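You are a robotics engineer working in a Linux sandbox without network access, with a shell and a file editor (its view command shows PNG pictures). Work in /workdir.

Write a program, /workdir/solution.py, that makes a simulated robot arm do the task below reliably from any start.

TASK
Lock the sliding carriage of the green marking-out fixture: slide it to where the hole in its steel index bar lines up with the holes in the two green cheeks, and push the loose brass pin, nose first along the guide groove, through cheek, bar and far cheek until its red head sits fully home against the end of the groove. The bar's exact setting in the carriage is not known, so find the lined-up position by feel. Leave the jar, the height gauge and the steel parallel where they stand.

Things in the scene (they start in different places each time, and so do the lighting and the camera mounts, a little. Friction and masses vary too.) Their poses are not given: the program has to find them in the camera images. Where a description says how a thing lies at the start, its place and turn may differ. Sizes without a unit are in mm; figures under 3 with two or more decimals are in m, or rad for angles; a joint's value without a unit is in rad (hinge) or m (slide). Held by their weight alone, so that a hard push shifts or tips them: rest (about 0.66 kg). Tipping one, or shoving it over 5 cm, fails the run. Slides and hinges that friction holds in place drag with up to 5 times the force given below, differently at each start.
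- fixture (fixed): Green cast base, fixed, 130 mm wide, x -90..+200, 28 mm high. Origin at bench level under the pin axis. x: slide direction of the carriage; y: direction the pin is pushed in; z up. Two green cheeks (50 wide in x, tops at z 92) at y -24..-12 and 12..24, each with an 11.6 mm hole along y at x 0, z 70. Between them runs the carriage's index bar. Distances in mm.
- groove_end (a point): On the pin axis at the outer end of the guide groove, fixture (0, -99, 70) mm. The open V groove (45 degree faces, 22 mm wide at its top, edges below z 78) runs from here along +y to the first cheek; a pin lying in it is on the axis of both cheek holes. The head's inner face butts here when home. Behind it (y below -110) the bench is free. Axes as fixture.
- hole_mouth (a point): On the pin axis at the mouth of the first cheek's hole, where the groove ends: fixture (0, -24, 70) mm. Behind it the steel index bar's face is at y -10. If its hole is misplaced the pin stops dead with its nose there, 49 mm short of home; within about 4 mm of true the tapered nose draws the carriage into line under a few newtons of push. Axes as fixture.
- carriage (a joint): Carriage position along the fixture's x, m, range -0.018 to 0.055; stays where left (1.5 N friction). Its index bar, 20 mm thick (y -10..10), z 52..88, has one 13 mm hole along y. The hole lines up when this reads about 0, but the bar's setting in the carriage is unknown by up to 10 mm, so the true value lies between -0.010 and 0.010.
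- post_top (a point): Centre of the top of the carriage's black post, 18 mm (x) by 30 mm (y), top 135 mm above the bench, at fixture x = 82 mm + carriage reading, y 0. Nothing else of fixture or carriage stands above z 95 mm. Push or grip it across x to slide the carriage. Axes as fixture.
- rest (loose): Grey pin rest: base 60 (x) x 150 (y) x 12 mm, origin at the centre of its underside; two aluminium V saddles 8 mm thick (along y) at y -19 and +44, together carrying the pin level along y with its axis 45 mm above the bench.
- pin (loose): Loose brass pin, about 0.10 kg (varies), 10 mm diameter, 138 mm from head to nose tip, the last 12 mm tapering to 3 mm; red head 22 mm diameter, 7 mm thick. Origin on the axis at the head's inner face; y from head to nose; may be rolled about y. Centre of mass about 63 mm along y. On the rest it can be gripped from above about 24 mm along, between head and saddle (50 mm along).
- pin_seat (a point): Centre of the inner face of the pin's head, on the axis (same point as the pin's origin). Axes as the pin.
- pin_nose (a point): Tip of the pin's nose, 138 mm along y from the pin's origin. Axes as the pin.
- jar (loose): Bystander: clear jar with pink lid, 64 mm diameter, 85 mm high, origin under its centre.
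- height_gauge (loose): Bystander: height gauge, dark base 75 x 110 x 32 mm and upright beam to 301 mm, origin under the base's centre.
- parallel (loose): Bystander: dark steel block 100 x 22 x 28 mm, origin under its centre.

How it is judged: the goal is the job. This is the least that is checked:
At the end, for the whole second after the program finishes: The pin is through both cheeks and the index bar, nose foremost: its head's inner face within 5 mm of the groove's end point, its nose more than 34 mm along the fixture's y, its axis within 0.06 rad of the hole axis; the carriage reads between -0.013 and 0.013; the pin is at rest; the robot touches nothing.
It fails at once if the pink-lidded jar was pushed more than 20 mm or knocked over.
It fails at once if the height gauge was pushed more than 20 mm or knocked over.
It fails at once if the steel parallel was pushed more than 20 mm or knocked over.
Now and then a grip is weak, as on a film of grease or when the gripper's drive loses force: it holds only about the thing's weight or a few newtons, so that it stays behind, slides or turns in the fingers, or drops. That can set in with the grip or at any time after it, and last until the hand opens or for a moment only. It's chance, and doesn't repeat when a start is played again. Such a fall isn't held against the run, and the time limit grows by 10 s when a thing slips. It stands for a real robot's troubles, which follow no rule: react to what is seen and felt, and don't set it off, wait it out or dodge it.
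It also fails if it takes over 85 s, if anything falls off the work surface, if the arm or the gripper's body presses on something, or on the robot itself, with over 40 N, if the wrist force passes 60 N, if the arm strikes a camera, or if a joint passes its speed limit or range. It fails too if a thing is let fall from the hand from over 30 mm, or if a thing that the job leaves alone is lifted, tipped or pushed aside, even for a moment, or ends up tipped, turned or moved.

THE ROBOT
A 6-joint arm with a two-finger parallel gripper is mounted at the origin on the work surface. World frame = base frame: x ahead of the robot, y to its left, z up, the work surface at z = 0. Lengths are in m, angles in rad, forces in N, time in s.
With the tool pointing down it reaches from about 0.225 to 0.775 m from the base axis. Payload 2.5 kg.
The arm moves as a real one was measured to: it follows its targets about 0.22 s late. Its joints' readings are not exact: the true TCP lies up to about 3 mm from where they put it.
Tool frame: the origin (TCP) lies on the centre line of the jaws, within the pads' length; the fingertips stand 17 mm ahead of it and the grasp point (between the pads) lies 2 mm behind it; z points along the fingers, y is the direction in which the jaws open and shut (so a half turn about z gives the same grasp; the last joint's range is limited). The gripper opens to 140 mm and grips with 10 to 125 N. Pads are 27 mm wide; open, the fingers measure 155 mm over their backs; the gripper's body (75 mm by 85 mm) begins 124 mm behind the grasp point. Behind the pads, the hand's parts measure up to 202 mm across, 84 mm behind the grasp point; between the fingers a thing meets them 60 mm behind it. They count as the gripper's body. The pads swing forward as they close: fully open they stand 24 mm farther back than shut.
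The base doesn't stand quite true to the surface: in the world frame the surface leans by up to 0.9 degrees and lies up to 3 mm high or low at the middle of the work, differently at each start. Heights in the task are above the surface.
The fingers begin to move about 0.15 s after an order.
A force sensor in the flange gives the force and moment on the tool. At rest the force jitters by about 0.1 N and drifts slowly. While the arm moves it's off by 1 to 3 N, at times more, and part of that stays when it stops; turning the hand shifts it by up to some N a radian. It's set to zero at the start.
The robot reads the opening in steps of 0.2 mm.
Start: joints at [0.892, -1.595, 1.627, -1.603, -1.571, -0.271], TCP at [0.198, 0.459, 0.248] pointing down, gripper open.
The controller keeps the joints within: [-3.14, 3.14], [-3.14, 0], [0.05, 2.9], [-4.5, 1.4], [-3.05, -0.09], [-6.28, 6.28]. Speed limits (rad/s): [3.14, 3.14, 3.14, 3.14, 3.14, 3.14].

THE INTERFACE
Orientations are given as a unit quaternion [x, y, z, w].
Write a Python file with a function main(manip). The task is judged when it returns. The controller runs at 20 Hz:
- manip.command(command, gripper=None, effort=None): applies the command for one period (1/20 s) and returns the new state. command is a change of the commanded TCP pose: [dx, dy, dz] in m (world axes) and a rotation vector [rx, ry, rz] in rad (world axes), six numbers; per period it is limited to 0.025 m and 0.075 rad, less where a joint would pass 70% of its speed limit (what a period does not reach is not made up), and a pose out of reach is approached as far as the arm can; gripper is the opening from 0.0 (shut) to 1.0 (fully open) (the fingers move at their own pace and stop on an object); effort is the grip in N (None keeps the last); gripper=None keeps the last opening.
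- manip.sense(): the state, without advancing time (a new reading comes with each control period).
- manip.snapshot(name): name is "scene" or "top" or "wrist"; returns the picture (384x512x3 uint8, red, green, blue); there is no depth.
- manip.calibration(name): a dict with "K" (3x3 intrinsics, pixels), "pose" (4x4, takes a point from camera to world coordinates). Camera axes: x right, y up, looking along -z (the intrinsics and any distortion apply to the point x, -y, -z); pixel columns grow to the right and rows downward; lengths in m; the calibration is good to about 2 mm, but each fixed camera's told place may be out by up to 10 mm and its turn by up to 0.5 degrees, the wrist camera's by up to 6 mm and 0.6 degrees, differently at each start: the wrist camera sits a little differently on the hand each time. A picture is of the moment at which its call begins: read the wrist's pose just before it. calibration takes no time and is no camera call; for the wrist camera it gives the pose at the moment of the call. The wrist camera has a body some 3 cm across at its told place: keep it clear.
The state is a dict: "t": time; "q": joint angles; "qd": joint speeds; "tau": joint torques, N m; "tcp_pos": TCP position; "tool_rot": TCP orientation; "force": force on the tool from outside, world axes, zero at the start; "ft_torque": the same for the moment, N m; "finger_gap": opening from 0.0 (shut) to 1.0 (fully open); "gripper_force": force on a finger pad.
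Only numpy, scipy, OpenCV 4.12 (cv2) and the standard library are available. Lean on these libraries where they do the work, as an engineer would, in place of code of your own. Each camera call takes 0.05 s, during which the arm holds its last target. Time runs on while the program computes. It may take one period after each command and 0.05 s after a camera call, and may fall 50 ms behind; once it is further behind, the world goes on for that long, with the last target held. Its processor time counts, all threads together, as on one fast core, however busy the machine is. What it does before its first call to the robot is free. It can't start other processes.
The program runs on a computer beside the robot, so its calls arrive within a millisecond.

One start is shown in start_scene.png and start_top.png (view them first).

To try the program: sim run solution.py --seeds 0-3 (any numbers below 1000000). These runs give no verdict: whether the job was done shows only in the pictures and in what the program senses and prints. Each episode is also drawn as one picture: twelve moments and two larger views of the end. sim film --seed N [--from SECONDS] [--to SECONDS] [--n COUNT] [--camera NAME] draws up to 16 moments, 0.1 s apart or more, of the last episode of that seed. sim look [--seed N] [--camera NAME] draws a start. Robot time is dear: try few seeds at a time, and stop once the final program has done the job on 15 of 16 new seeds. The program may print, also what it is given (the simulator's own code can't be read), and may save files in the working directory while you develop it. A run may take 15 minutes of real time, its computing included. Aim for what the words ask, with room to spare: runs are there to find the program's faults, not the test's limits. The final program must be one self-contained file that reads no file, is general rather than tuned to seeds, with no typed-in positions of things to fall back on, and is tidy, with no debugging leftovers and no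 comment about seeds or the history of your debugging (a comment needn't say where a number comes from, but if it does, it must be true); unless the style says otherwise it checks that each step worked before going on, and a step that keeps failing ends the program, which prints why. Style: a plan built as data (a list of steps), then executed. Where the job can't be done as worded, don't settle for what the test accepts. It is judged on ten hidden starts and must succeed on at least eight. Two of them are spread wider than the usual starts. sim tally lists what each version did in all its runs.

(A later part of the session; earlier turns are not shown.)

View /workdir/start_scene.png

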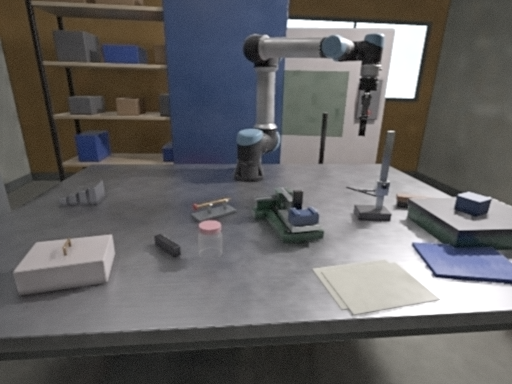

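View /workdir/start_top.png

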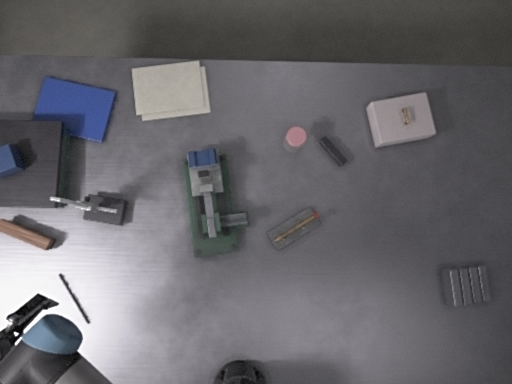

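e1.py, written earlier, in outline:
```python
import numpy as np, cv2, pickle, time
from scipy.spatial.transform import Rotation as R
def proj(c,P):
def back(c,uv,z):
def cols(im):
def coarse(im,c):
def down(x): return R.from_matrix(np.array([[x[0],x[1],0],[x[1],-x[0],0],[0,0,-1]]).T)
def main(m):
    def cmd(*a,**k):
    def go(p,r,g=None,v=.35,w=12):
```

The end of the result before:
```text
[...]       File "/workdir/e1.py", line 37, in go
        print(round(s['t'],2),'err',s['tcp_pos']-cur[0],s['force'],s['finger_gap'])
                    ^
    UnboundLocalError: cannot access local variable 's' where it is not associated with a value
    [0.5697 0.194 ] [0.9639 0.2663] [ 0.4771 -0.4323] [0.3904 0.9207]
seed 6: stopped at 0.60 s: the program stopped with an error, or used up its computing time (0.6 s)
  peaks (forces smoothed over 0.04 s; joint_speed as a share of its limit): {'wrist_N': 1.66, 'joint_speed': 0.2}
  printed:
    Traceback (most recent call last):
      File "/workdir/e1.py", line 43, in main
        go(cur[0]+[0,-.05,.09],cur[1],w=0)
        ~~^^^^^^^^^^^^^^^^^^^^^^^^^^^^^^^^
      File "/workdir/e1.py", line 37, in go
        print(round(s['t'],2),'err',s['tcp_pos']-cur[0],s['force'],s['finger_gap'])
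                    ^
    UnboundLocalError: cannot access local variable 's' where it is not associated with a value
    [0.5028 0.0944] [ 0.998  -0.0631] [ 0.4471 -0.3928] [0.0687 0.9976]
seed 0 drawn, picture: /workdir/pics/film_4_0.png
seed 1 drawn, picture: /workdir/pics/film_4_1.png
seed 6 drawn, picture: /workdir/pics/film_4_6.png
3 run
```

```bash
cd /workdir; sed -i 's/^        cur\[1\]=r$/        cur[1]=r; s=m.sense()/' e1.py; sim run e1.py --seeds 0,1,6 | cut -c1-200; ls d; python3 -c "
import pickle,glob,cv2,numpy as np
rows=[]
for f in sorted(glob.glob('d/e1*')):
  D=pickle.load(open(f,'rb'))[0]; rows.append([d['im'][...,::-1] for d in D if d['tag'] in('f1','f2','post','f3','pin')])
cv2.imwrite('m.png',np.hstack([np.vstack(r) for r in rows]))"
```

View /workdir/m.png

```text
seed 0: ran (12.25 s)
  peaks (forces smoothed over 0.04 s; joint_speed as a share of its limit): {'wrist_N': 1.76, 'joint_speed': 0.38}
  printed:
    [0.5322 0.0419] [ 0.957  -0.2902] [ 0.494  -0.4241] [-0.3533  0.9355]
    0.6 err [ 0.0009  0.0226 -0.0392] [-0.6332 -0.3766  0.0991] 0.9997499999999999
    2.95 err [-0.0085  0.0119  0.0002] [-0.7103  0.2399  0.3663] 0.9997499999999999
    4.05 err [-0.0001  0.      0.0003] [-1.6269  0.4752 -0.0214] 0.9997499999999999
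    5.1 err [-0.     -0.      0.0002] [-1.4878  0.1842 -0.2386] 0.9997499999999999
    6.15 err [-0.0003 -0.0001 -0.    ] [-1.2968  0.3389 -0.6429] 0.34985714285714287
    6.95 err [0.0315 0.0185 0.0011] [-2.4795 -0.4152  0.4201] 0.0
    7.95 err [-0.      0.      0.0002] [-0.8072  0.5907  0.0275] 0.0
    8.4 err [ 0.0005 -0.0002 -0.0351] [-1.4586  0.1691  0.2487] 0.34985714285714287
    9.8 err [0.0014 0.0234 0.0016] [-6.4779 -1.3117  0.1587] 0.34985714285714287
    10.8 err [-0.      0.      0.0002] [-7.1925 -1.2158  0.2901] 0.34985714285714287
seed 1: ran (12.8 s)
  peaks (forces smoothed over 0.04 s; joint_speed as a share of its limit): {'wrist_N': 1.75, 'joint_speed': 0.36}
  printed:
    [0.5697 0.194 ] [0.9639 0.2663] [ 0.4771 -0.4323] [0.3904 0.9207]
    0.6 err [ 0.0009  0.0226 -0.0392] [ 0.4455  0.4861 -0.0975] 0.9997499999999999
    2.7 err [-0.013   0.0096  0.0003] [2.5714 3.3311 0.4105] 0.9997499999999999
    3.8 err [-0.0001 -0.      0.0003] [ 2.6613  4.2529 -0.4193] 0.9997499999999999
    4.85 err [-0.      0.      0.0002] [2.6661 3.9674 0.512 ] 0.9997499999999999
    5.9 err [-0.0001 -0.0003 -0.0001] [2.0871 3.4623 0.1033] 0.34985714285714287
    6.7 err [0.0167 0.0326 0.0006] [0.7837 1.3434 0.5358] 0.0
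    7.7 err [-0.      0.      0.0002] [2.6104 3.6718 0.3624] 0.0
    8.15 err [ 0.0005 -0.0001 -0.0351] [2.8354 3.4321 0.0345] 0.34985714285714287
    10.35 err [0.0039 0.0148 0.0007] [ 0.4303 -0.5007  0.4132] 0.34985714285714287
    11.35 err [-0.      0.      0.0001] [ 0.4753  0.0514 -0.097 ] 0.34985714285714287
seed 6: ran (12.1 s)
  peaks (forces smoothed over 0.04 s; joint_speed as a share of its limit): {'wrist_N': 1.75, 'joint_speed': 0.33}
  printed:
    [0.5028 0.0944] [ 0.998  -0.0631] [ 0.4471 -0.3928] [0.0687 0.9976]
    0.6 err [ 0.0009  0.0225 -0.0392] [0.3858 0.1765 0.4425] 0.9997499999999999
    2.75 err [-0.0096  0.0126  0.0003] [-2.037  -0.3913 -0.3806] 0.9997499999999999
    3.85 err [-0.0001  0.      0.0003] [-2.5567  0.3011 -0.2874] 0.9997499999999999
    4.9 err [-0.      0.      0.0002] [-2.4635  0.5482  0.1846] 0.9997499999999999
    5.95 err [-0.0002 -0.0002 -0.0001] [-2.202   0.5558 -0.3613] 0.34985714285714287
    6.75 err [0.0264 0.0252 0.0009] [-2.7247  0.4411 -0.5579] 0.0
    7.75 err [0.     0.     0.0002] [-1.7057  0.4791  0.5905] 0.0
    8.2 err [ 0.0005 -0.0002 -0.0351] [-2.4654  0.1761  0.1911] 0.34985714285714287
    9.65 err [0.0039 0.0229 0.0015] [-1.6814  0.3008 -0.2769] 0.34985714285714287
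    10.65 err [-0.      0.      0.0002] [-2.2786  0.2792  0.542 ] 0.34985714285714287
seed 0 drawn, picture: /workdir/pics/film_7_0.png
seed 1 drawn, picture: /workdir/pics/film_7_1.png
seed 6 drawn, picture: /workdir/pics/film_7_6.png
3 run
e1_5027.pkl
e1_5322.pkl
e1_5696.pkl
```

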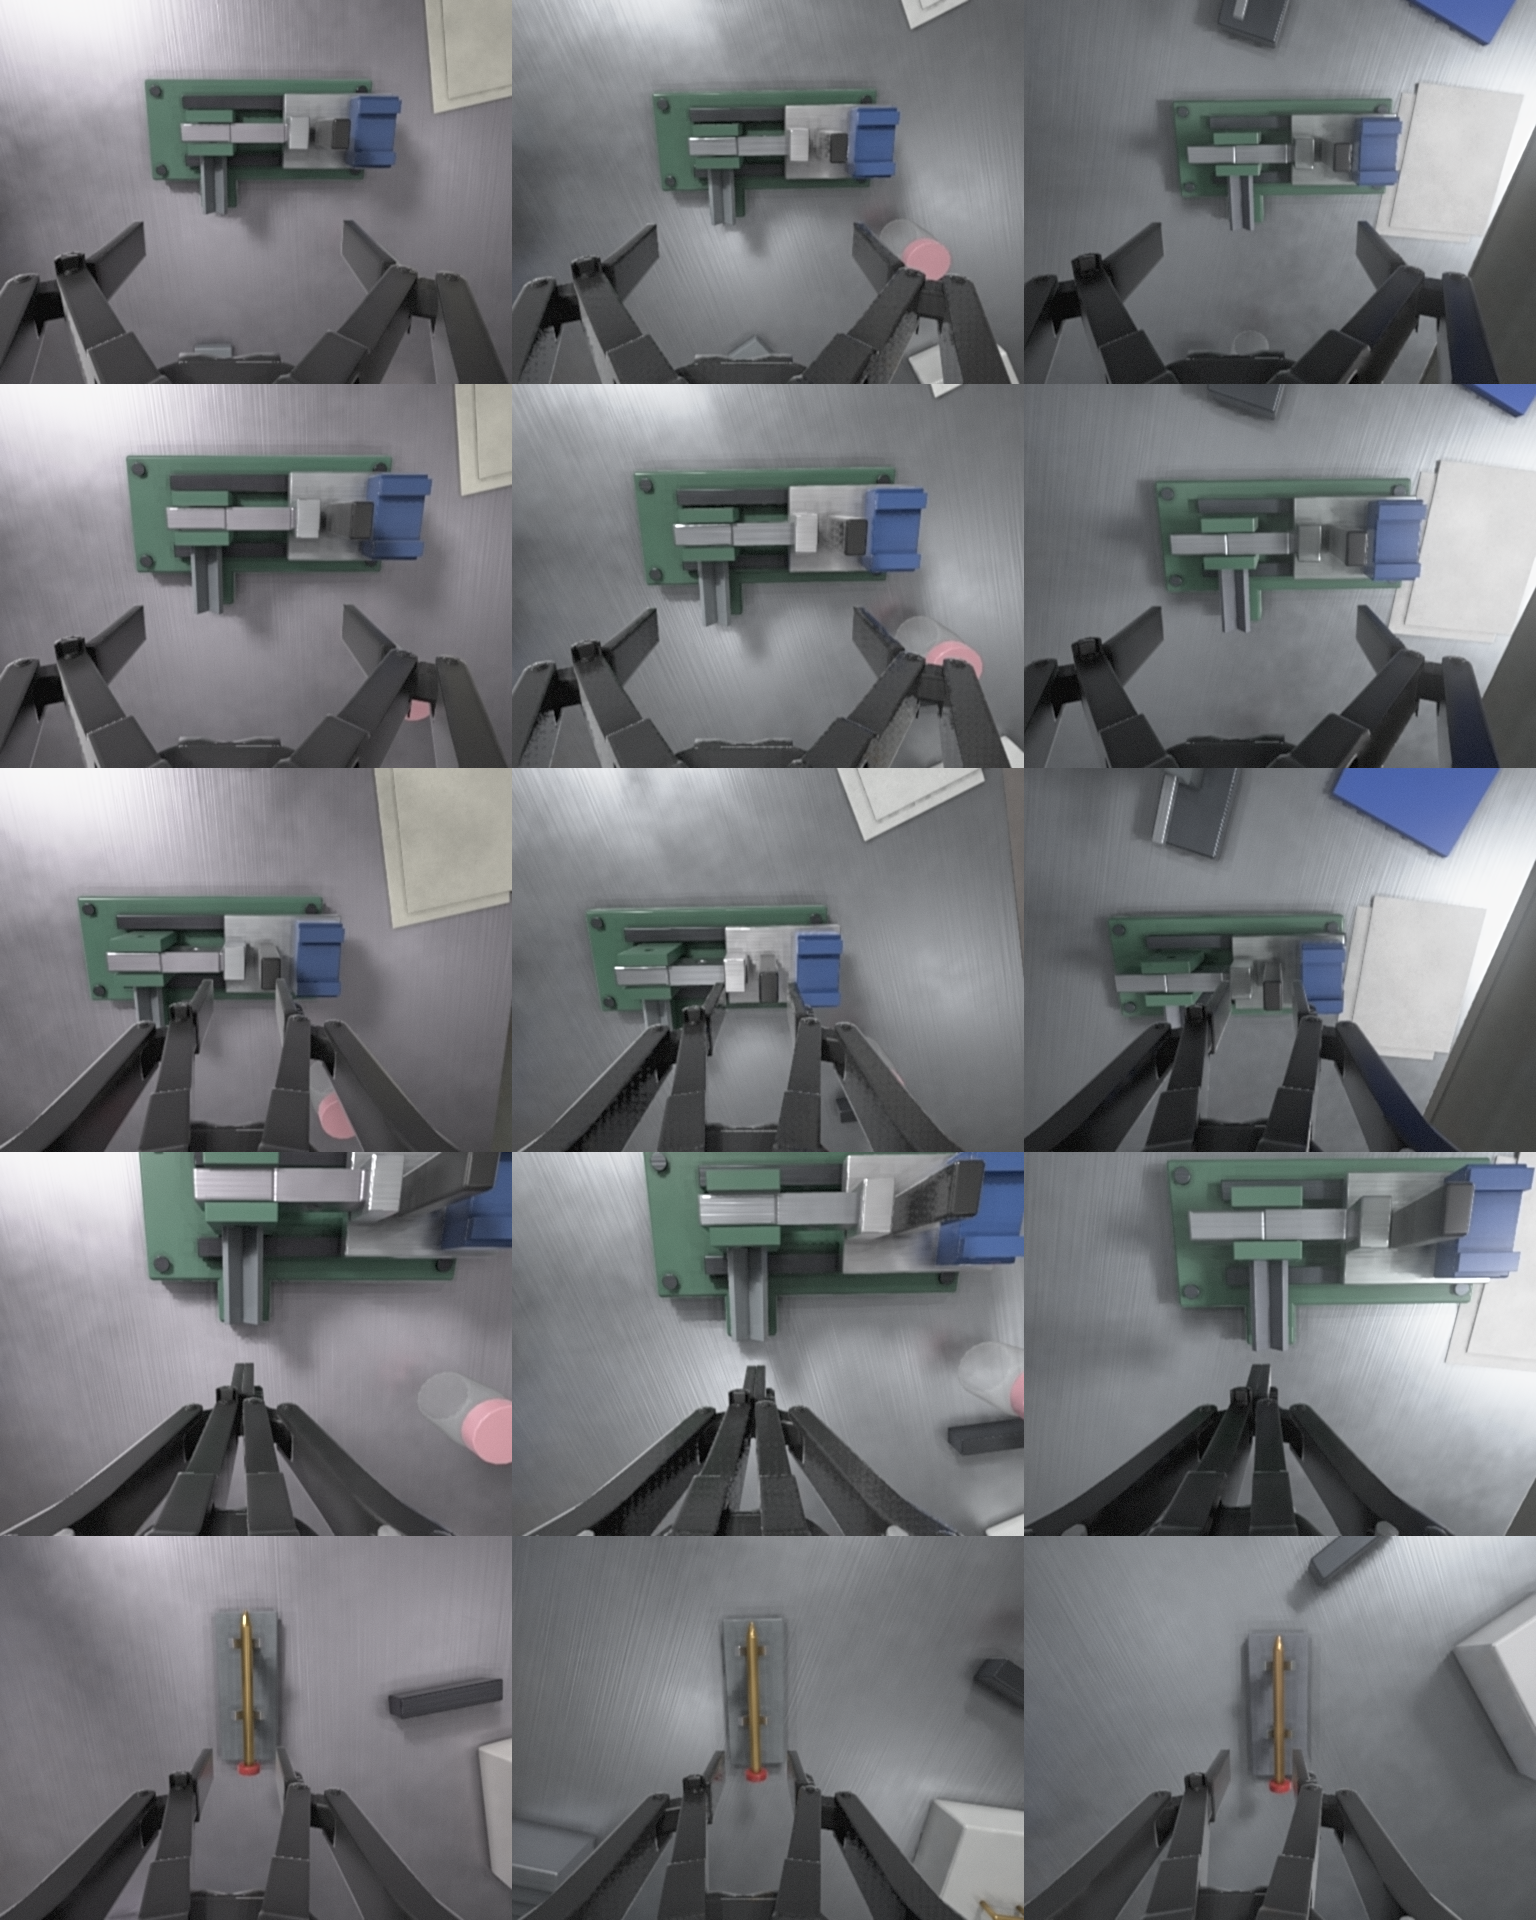

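```bash
cd /workdir; cat > a1.py <<'E'
import pickle,glob,cv2,numpy as np
from e1 import *
rows=[]
for f in sorted(glob.glob('d/e1*')):
  D,L,co=pickle.load(open(f,'rb')); row=[]
  for d in D:
    if d['tag'] in('f2','f3'):
      s=d['s'];T=np.eye(4); T[:3,:3]=R.from_quat(s['tool_rot']).as_matrix(); T[:3,3]=s['tcp_pos']
      M=np.linalg.inv(T)@d['c']['pose']; print(f,M[:3,3],R.from_matrix(M[:3,:3]).as_euler('xyz',degrees=True),d['c']['K'][[0,0,1],[0,2,2]])
      c=dict(K=d['c']['K'],pose=M); g=s['finger_gap']*.07; z=.017-(.024 if g>.05 else 0)
      im=cv2.resize(d['im'][...,::-1],None,fx=3,fy=3,interpolation=cv2.INTER_CUBIC)
      for p in proj(c,[[a,b,z] for a in(-.0135,.0135) for b in(-g,g)]): cv2.circle(im,tuple(np.round(p*3+1).astype(int)),2,(0,0,255),-1)
      row.append(im[150:800,330:1230] if g>.05 else im[50:800,500:1100][100:])
  rows.append(np.hstack(row))
cv2.imwrite('m.png',np.vstack(rows))
E
python3 a1.py
```

View /workdir/m.png

```text
d/e1_5027.pkl [ 0.0783  0.0099 -0.2061] [166.4351   0.0603  90.0051] [291.9299 254.433  193.9589]
d/e1_5027.pkl [ 0.0783  0.0099 -0.2061] [166.435    0.0608  90.0045] [291.9299 254.433  193.9589]
d/e1_5322.pkl [ 0.0783  0.0099 -0.2061] [166.435    0.0603  90.0048] [291.9299 254.433  193.9589]
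d/e1_5322.pkl [ 0.0783  0.0099 -0.2061] [166.4356   0.0609  90.0049] [291.9299 254.433  193.9589]
d/e1_5696.pkl [ 0.0783  0.0099 -0.2061] [166.435    0.0608  90.0042] [291.9299 254.433  193.9589]
d/e1_5696.pkl [ 0.0783  0.0099 -0.2061] [166.4351   0.0607  90.005 ] [291.9299 254.433  193.9589]
```

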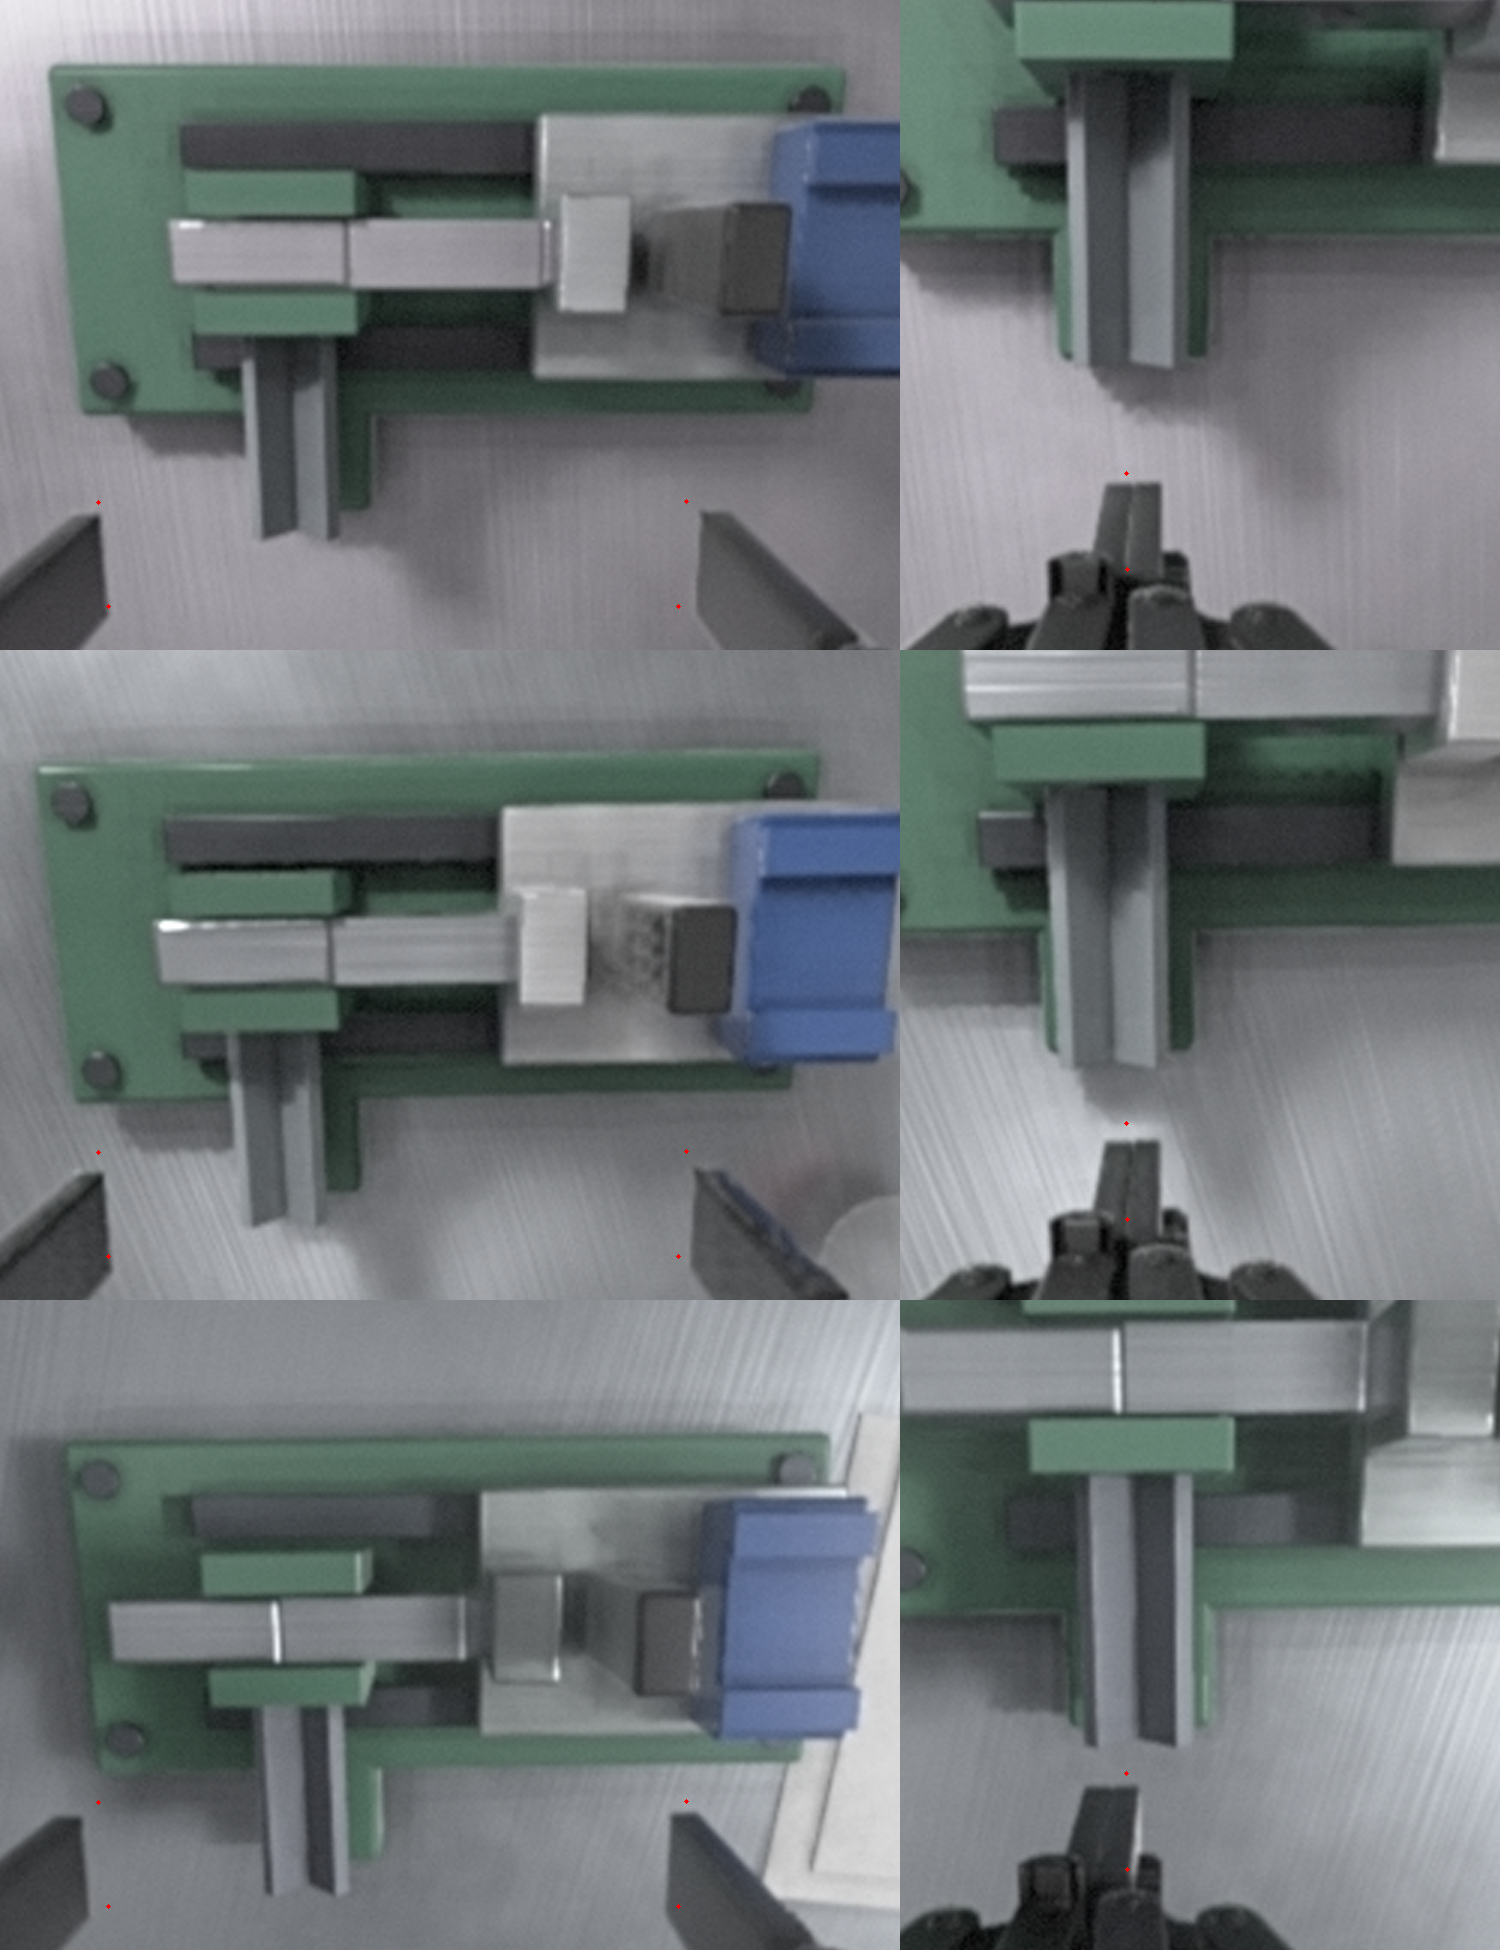

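```bash
cd /workdir; cat > vis.py <<'E'
from dataclasses import dataclass

import cv2
import numpy as np
from scipy.optimize import least_squares
from scipy.spatial.transform import Rotation

MM = 1e-3
UP = np.array([0.0, 0.0, 1.0])

# Fixture, in its own frame.
BASE_X, BASE_Y, BASE_Z = (-90 * MM, 200 * MM), 65 * MM, 28 * MM
CHEEK_X, CHEEK_Y, CHEEK_Z = 25 * MM, (12 * MM, 24 * MM), 92 * MM
AXIS_Z, GROOVE_END, HOLE_MOUTH, BAR_FACE = 70 * MM, -99 * MM, -24 * MM, -10 * MM
POST_X, POST_Z, POST_SIZE = 82 * MM, 135 * MM, (18 * MM, 30 * MM)
CARRIAGE_RANGE = (-18 * MM, 55 * MM)

# Pin and its rest.
PIN_LENGTH, PIN_DIAMETER, HEAD_THICKNESS, HEAD_DIAMETER = 138 * MM, 10 * MM, 7 * MM, 22 * MM
REST_AXIS_Z = 45 * MM

# Hand, in the tool frame.
FULL_GAP, PAD_HALF_WIDTH, PAD_THICKNESS = 140 * MM, 13.5 * MM, 7.5 * MM
TIP_SHUT, TIP_OPEN = 17 * MM, -7 * MM


class StepFailed(Exception):
    """A step's own check found that it did not work."""


# ---------------------------------------------------------------- geometry

def unit(vector):
    return vector / np.linalg.norm(vector, axis=-1, keepdims=True)


def frame(position, rotation):
    pose = np.eye(4)
    pose[:3, :3], pose[:3, 3] = rotation.as_matrix(), position
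    return pose


def nudge(pose, change):
    """The pose shifted by change[:3] and turned by change[3:], both in its own axes."""
    return pose @ frame(change[:3], Rotation.from_rotvec(change[3:6]))


def apply(pose, points):
    return np.asarray(points, float) @ pose[:3, :3].T + pose[:3, 3]


def level_frame(position, yaw):
    return frame(position, Rotation.from_euler("z", yaw))


def yaw_of(pose):
    return np.arctan2(pose[1, 0], pose[0, 0])


@dataclass
class View:
    """A picture with its camera's intrinsics and pose."""
    image: np.ndarray
    K: np.ndarray
    pose: np.ndarray

    def seen_from(self, pose):
        """The same picture with the camera's pose expressed in the given frame."""
        return View(self.image, self.K, np.linalg.inv(pose) @ self.pose)

    def project(self, points):
        local = (np.asarray(points, float) - self.pose[:3, 3]) @ self.pose[:3, :3]
        pixels = local * [1, -1, -1] @ self.K.T
        return pixels[..., :2] / pixels[..., 2:]

    def onto_height(self, pixels, z):
        pixels = np.asarray(pixels, float)
        rays = np.concatenate([pixels, np.ones_like(pixels[..., :1])], axis=-1)
        rays = rays @ np.linalg.inv(self.K).T * [1, -1, -1] @ self.pose[:3, :3].T
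        return self.pose[:3, 3] + rays * (z - self.pose[2, 3]) / rays[..., 2:]

    def pixels_per_metre(self, point):
        return self.K[0, 0] / ((self.pose[:3, 3] - point) @ self.pose[:3, 2])


# ------------------------------------------------------------------ vision

def sample(layer, pixels):
    pixels = pixels.astype(np.float32)
    return cv2.remap(layer, pixels[..., 0], pixels[..., 1], cv2.INTER_LINEAR,
                     borderMode=cv2.BORDER_REPLICATE)


def tints(image):
    """How green, how brassy and how red each pixel is, whatever its brightness."""
    r, g, b = cv2.split(cv2.GaussianBlur(image.astype(np.float32), (0, 0), 0.8))
    total = r + g + b + 30
    return ((g - np.maximum(r, b)) / total, (np.minimum(r, g) - b) / total,
            (r - np.maximum(g, b)) / total)


def match_base(view, centre, reach, yaws, cell):
    """Best level pose of the green base near centre, and its score (1 is a perfect match)."""
    half = int(0.23 / cell)
    span = np.arange(-half - int(reach / cell), half + int(reach / cell) + 1) * cell
    x, y = np.meshgrid(span, span)
    grid = np.stack([x + centre[0], y + centre[1], np.full_like(x, BASE_Z)], axis=-1)
    green = np.pad(np.clip(tints(view.image)[0] / 0.03, 0, 1), 1)
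    plan = sample(green, view.project(grid) + 1)

    x, y = np.meshgrid(*[np.arange(-half, half + 1) * cell] * 2)
    inside = (x > BASE_X[0]) & (x < BASE_X[1]) & (abs(y) < BASE_Y)
    bare = inside & ((x < -50 * MM) | (abs(y) > 50 * MM))
    border = ~inside & (x > BASE_X[0] - 0.02) & (x < BASE_X[1]) & (abs(y) < BASE_Y + 0.02)
    template = ((bare * 1.0 - border) / bare.sum()).astype(np.float32)

    best_score, best_pose = -np.inf, None
    for yaw in yaws:
        turn = cv2.getRotationMatrix2D((half, half), -np.degrees(yaw), 1)
        scores = cv2.matchTemplate(plan, cv2.warpAffine(template, turn, template.shape), cv2.TM_CCORR)
        _, score, _, (column, row) = cv2.minMaxLoc(scores)
        if score > best_score:
            origin = grid[row + half, column + half] - BASE_Z * UP
            best_score, best_pose = score, level_frame(origin, yaw)
    return best_pose, best_score


def edge_points(edges, spacing):
    """Points along the (start, end) edges, and the edge's direction at each."""
    points, directions = [], []
    for start, end in np.asarray(edges, float):
        count = max(1, round(np.linalg.norm(end - start) / spacing))
        points += [start + (end - start) * (i + 0.5) / count for i in range(count)]
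        directions += [unit(end - start)] * count
    return np.array(points), np.array(directions)


def trace_edges(view, layer, points, directions, reach, signed):
    """Find the strongest step in layer across each model edge point, within reach pixels.

    If signed, only steps that fall towards the edge's right in the picture count.
    Returns the pixels found, the edge normals and the steps' strengths.
    """
    pixels = view.project(points)
    along = unit(view.project(points + MM * directions) - pixels)
    normals = np.stack([-along[:, 1], along[:, 0]], axis=1)
    offsets = np.arange(-reach - 0.5, reach + 0.6, 0.25)
    lines = pixels[:, None] + offsets[:, None] * normals[:, None]
    profile = np.mean([sample(layer, lines + k * along[:, None]) for k in range(-2, 3)], axis=0)
    fall = profile[:, :-4] - profile[:, 4:]
    step = fall if signed else np.linalg.norm(fall, axis=-1)
    peak = step.argmax(axis=1)
    strength = step.max(axis=1) * ((peak > 0) & (peak < step.shape[1] - 1))
    return pixels + offsets[peak + 2, None] * normals, normals, strength


def fit_pose(view, edges, spacing, passes, spread):
    """Correct the pose of a rigid model, in whose frame the view is given, from its edges.

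    Each pass is (layer, reach, signed, least strength); spread is the prior error of the
    pose's six numbers. Returns the correction and the share of edge points that agree.
    """
    points, directions = edge_points(edges, spacing)
    change = np.zeros(6)
    for layer, reach, signed, least in passes:
        moved = view.seen_from(nudge(np.eye(4), change))
        found, normals, strength = trace_edges(moved, layer, points, directions, reach, signed)
        seen = strength > least

        def misses(change):
            pixels = view.project(apply(nudge(np.eye(4), change), points[seen]))
            return ((pixels - found[seen]) * normals[seen]).sum(axis=1)

        change = least_squares(lambda c: np.r_[misses(c), 0.5 * c / spread], change, x_scale=spread,
                               loss="soft_l1", f_scale=0.5, max_nfev=15).x
    return nudge(np.eye(4), change), np.sum(abs(misses(change)) < 1) / len(points)


def outline(x0, x1, y0, y1, z):
    """A level rectangle's four edges, anticlockwise from above, starting with the one at y0."""
    corners = [(x0, y0, z), (x1, y0, z), (x1, y1, z), (x0, y1, z)]
    return list(zip(corners, corners[1:] + corners[:1]))


def fingertip_edges():
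    """The open fingertips' silhouette in the tool frame, with the finger on the edges' right."""
    inner, outer, x, z = FULL_GAP / 2, FULL_GAP / 2 + PAD_THICKNESS, PAD_HALF_WIDTH, TIP_OPEN
    right = [((-x + 2 * MM, inner, z), (x - 2 * MM, inner, z)),
             ((x, inner + MM, z), (x, outer - MM, z)),
             ((x, outer, z - 3 * MM), (x, outer, z - 30 * MM))]
    mirror = np.array([1, -1, 1])
    return right + [(end * mirror, start * mirror) for start, end in right]


def locate_fingers(view):
    """Where the open hand really is in a view given in the tool frame, and the fit's quality."""
    light = np.log(cv2.cvtColor(view.image, cv2.COLOR_RGB2GRAY).astype(np.float32) + 10)
    light = cv2.GaussianBlur(light, (0, 0), 0.6)
    passes = [(light, reach, True, 0.04) for reach in (14, 5, 2)]
    return fit_pose(view, fingertip_edges(), 2.5 * MM, passes, np.r_[[4 * MM] * 3, [0.005] * 3])


def refine_fixture(view, guess):
    """The fixture's pose from the edges of its base and cheeks, and the fit's quality."""
    (x0, x1), y, z = BASE_X, BASE_Y, BASE_Z
    base = [((x0 + 5 * MM, -y, z), (-45 * MM, -y, z)), ((45 * MM, -y, z), (x1 - 30 * MM, -y, z)),
            ((x1 - 30 * MM, y, z), (x0 + 5 * MM, y, z)), ((x0, y - 5 * MM, z), (x0, -y + 5 * MM, z))]
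    near, far = CHEEK_Y
    cheeks = (outline(-CHEEK_X, CHEEK_X, near, far, CHEEK_Z)
              + outline(-CHEEK_X, CHEEK_X, -far, -near, CHEEK_Z))
    colour = cv2.GaussianBlur(view.image.astype(np.float32), (0, 0), 0.6)
    green = cv2.GaussianBlur(colour @ np.float32([-0.5, 1, -0.5]), (0, 0), 0.8)
    spread = np.array([0.01, 0.01, 0.01, 0.008, 0.008, 0.03])
    rough, _ = fit_pose(view.seen_from(guess), base, 6 * MM,
                        [(green, 7, True, 0.8), (green, 3, True, 0.8)], spread)
    guess = guess @ rough
    fine, quality = fit_pose(view.seen_from(guess), base + cheeks * 2, 6 * MM,
                             [(green, 3, True, 0.8), (colour, 1.5, False, 6)], spread)
    return guess @ fine, quality


def read_carriage(view):
    """The carriage's reading from its black post, in a view given in the fixture frame."""
    light = np.log(cv2.cvtColor(view.image, cv2.COLOR_RGB2GRAY).astype(np.float32) + 10)
    readings = np.arange(CARRIAGE_RANGE[0] - 3 * MM, CARRIAGE_RANGE[1] + 3 * MM, 0.25 * MM)

    def ring(grow):
        x, y = POST_SIZE[0] / 2 + grow, POST_SIZE[1] / 2 + grow
        points = np.concatenate([np.linspace(*edge, 12)[2:-2] for edge in outline(-x, x, -y, y, POST_Z)])
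        return sample(light, view.project(points + np.outer(POST_X + readings, [1, 0, 0])[:, None]))

    inner, outer = ring(-1.2 * MM), ring(1.2 * MM)
    contrast = np.sqrt(np.clip(outer - inner, 0, None)).mean(axis=1)
    return readings[np.argmax(contrast - 0.5 * ring(-4 * MM).mean(axis=1))]
E
cat > a2.py <<'E'
import pickle,glob,time
from vis import *
import vis
np.set_printoptions(precision=2,suppress=True)
def draw(im,v,edges,col):
    for a,b in edges:
        p=np.round((v.project([a,b])*3+1)*16).astype(int); cv2.line(im,tuple(p[0]),tuple(p[1]),col,1,cv2.LINE_AA,4)
rows=[]
for f in sorted(glob.glob('d/e1*')):
  D,L,co=pickle.load(open(f,'rb')); row=[]; D={d['tag']:d for d in D}
  V=lambda d:View(d['im'],d['c']['K'],d['c']['pose'])
  T=lambda d:frame(d['s']['tcp_pos'],Rotation.from_quat(d['s']['tool_rot']))
  t=time.process_time(); v=V(D['top']); g=cv2.GaussianBlur(np.clip(tints(v.image)[0],0,.03),(0,0),10)
  P,sc=match_base(v,v.onto_height(cv2.minMaxLoc(g)[3],BASE_Z),.12,np.radians(np.arange(0,360,5)),.006); print(f,P[:3,3]*1e3,np.degrees(yaw_of(P)),sc,time.process_time()-t)
  for tag in('start','f1','f2'):
    d=D[tag]; t=time.process_time(); C,q=locate_fingers(V(d).seen_from(T(d))); print(' fing',C[:3,3]*1e3,Rotation.from_matrix(C[:3,:3]).as_rotvec(degrees=True),q,time.process_time()-t)
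  for tag in('f1','f2','post','f3'):
    d=D[tag]; v=V(d); v.pose=T(d)@v.seen_from(T(d)@C).pose
    t=time.process_time()
    if tag=='f1': P,sc=match_base(v,P[:3,3],.04,yaw_of(P)+np.radians(np.arange(-6,7,1.5)),.003)
    P2,q=refine_fixture(v,P); c=read_carriage(v.seen_from(P2))
    print(' ',tag,P2[:3,3]*1e3,apply(P2,[0,-.06,.07])*1e3,Rotation.from_matrix(P2[:3,:3]).as_euler('xyz',degrees=True),round(sc,2),round(q,2),c*1e3,time.process_time()-t)
    if tag=='f2':
      P=P2
      im=cv2.resize(d['im'][...,::-1],None,fx=3,fy=3,interpolation=cv2.INTER_CUBIC); w=v.seen_from(P)
      draw(im,w,outline(-.09,.2,-.065,.065,.028)+outline(-.025,.025,.012,.024,.092)+outline(-.025,.025,-.024,-.012,.092)+outline(.073+c,.091+c,-.015,.015,.135)+outline(-.011,.011,-.099,-.024,.074),(0,0,255))
      draw(im,v.seen_from(T(d)),fingertip_edges(),(0,255,255)); rows.append(im[180:830,250:1350])
cv2.imwrite('m.png',np.vstack(rows))
for s,c in L[:24]: print(round(s['t'],2),c[2]*1e3,s['tcp_pos'][2]*1e3)
for s,c in L: 
  if 5<s['t']<8.8: print(round(s['t'],2),round(s['finger_gap']*140,1),end='; ')
E
python3 a2.py
```

View /workdir/m.png

```text
d/e1_5027.pkl [503.03 100.66   0.  ] -5.000000000000008 0.4706909656524658 0.05528739100000013
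 fing [-3.13  2.11 -6.58] [-0.05  0.14 -0.06] 0.8636363636363636 0.014333364999999931
 fing [-2.49  2.09 -6.19] [ 0.05  0.13 -0.58] 0.8863636363636364 0.012132384000000052
 fing [-4.52  2.17 -5.91] [ 0.13  0.04 -2.32] 0.8863636363636364 0.014244554999999881
  f1 [503.75 109.1   -5.11] [498.4   49.45  64.99] [-0.1   0.76 -6.01] 0.79 0.78 52.00000000000006 0.034447742999999864
  f2 [503.94 109.55  -4.52] [498.14  49.44  65.15] [ 0.32  0.68 -6.3 ] 0.79 0.85 52.25000000000006 0.0194099969999999
  post [503.12 112.35  -1.82] [496.34  51.23  66.87] [ 1.23 -0.11 -6.2 ] 0.79 0.65 51.75000000000006 0.021296478000000008
  f3 [508.39 108.55   0.67] [501.87  48.2   70.06] [ 0.58 -0.12 -6.03] 0.79 0.61 51.50000000000006 0.020865897999999827
d/e1_5322.pkl [530.6  40.8   0. ] -15.000000000000002 0.6375183463096619 0.057976743
 fing [-6.09  1.6  -4.02] [ 0.15  0.   -0.57] 0.9090909090909091 0.012157674000000007
 fing [-6.01  1.83 -3.52] [ 0.16  0.18 -0.17] 0.9090909090909091 0.013373314999999941
 fing [-5.84  1.79 -3.56] [ 0.2  -0.16 -1.12] 0.8409090909090909 0.013524714999999965
  f1 [525.17  45.15  -4.55] [507.52 -13.23  64.58] [  0.82   0.25 -17.11] 0.78 0.53 46.25000000000006 0.03323975299999993
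  f2 [526.11  44.94  -3.12] [508.55 -13.23  66.23] [  0.62   0.08 -16.88] 0.78 0.64 46.25000000000006 0.019387507000000026
  post [527.98  47.74   1.23] [508.75 -11.66  69.07] [  2.02  -0.76 -17.11] 0.78 0.6 45.50000000000006 0.020220797999999984
  f3 [529.4   45.22   2.37] [510.31 -13.75  70.63] [  1.64  -0.73 -17.13] 0.78 0.73 42.00000000000005 0.01997996699999982
d/e1_5696.pkl [567.99 196.11   0.  ] 15.000000000000002 0.649374783039093 0.055094600999999965
 fing [-4.52 -3.93 -2.65] [ 0.06  0.04 -0.45] 0.9090909090909091 0.010560334000000005
 fing [-4.08 -3.76 -2.62] [ 0.26  0.05 -0.17] 0.9090909090909091 0.010986334000000042
 fing [-4.08 -3.76 -2.49] [ 0.2  -0.   -0.09] 0.9090909090909091 0.010575254000000145
  f1 [578.09 184.61  -5.37] [595.02 126.68  64.33] [ 0.29  0.23 16.03] 0.7 0.74 27.500000000000043 0.03193869199999999
  f2 [577.9  184.74  -5.08] [594.79 126.51  64.38] [ 0.52  0.2  15.95] 0.7 0.71 27.250000000000043 0.019024786999999987
  post [579.26 185.13  -2.3 ] [595.92 126.67  67.02] [ 0.65 -0.14 16.07] 0.7 0.56 29.750000000000043 0.017377686999999975
  f3 [577.62 184.08  -4.95] [594.81 127.11  65.48] [-0.41  0.62 16.06] 0.7 0.78 16.000000000000032 0.019751017999999787
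0.2 250.91269316261423 248.1988610979801
0.25 258.7268611576261 248.3338571334361
0.3 270.6988610979801 249.25849861459508
0.35 285.38469310296824 251.95048316326103
0.4 301.013029092992 257.160836834684
0.45 315.6988610979801 265.08853958480677
0.5 327.6708610383341 275.3296176694245
0.55 335.48502903334605 287.0266144196022
0.6 338.1988610979801 299.00429340175924
0.65 338.18739825872353 309.9663792980273
0.7 338.15307384580046 318.84831819361665
0.75 338.09607981525136 325.30453783490793
0.8 338.01673490081396 329.728860434901
0.85 337.9154828314351 332.6616680326176
0.9 337.7928898497583 334.5656849873493
0.95 337.6496415454655 335.77786805557264
1.0 337.4865390211812 336.5243027233105
1.05 337.30449441238176 336.9629639711139
1.1 337.1045257863637 337.1892581735796
1.15 336.88775144879844 337.27818447085195
1.2 336.6553836897136 337.27418878186245
1.25 336.408722003875 337.19082358820765
1.3 336.1491458234851 337.0497832090469
1.35 335.87810680383865 336.8864616123305
5.05 140.0; 5.1 130.0; 5.15 117.6; 5.2 105.2; 5.25 92.7; 5.3 80.1; 5.35 67.7; 5.4 55.2; 5.45 49.3; 5.5 49.0; 5.55 49.0; 5.6 49.0; 5.65 49.0; 5.7 49.0; 5.75 49.0; 5.8 49.0; 5.85 49.0; 5.9 49.0; 6.0 49.0; 6.05 49.0; 6.1 49.0; 6.15 39.1; 6.2 26.7; 6.25 14.1; 6.3 2.0; 6.35 0.0; 6.4 0.0; 6.45 0.0; 6.5 0.0; 6.55 0.0; 6.6 0.0; 6.65 0.0; 6.7 0.0; 6.75 0.0; 6.8 0.0; 6.85 0.0; 6.9 0.0; 6.95 0.0; 7.0 0.0; 7.05 0.0; 7.1 0.0; 7.15 0.0; 7.2 0.0; 7.25 0.0; 7.3 0.0; 7.35 0.0; 7.4 0.0; 7.45 0.0; 7.5 0.0; 7.55 0.0; 7.6 0.0; 7.65 0.0; 7.7 0.0; 7.8 0.0; 7.85 0.0; 7.9 0.0; 7.95 9.9; 8.0 22.3; 8.05 34.9; 8.1 47.0; 8.15 49.0; 8.2 49.0; 8.25 49.0; 8.3 49.0; 8.35 49.0; 8.4 49.0; 8.45 49.0; 8.5 49.0; 8.55 49.0; 8.6 49.0; 8.65 49.0; 8.7 49.0; 8.75 49.0;
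```

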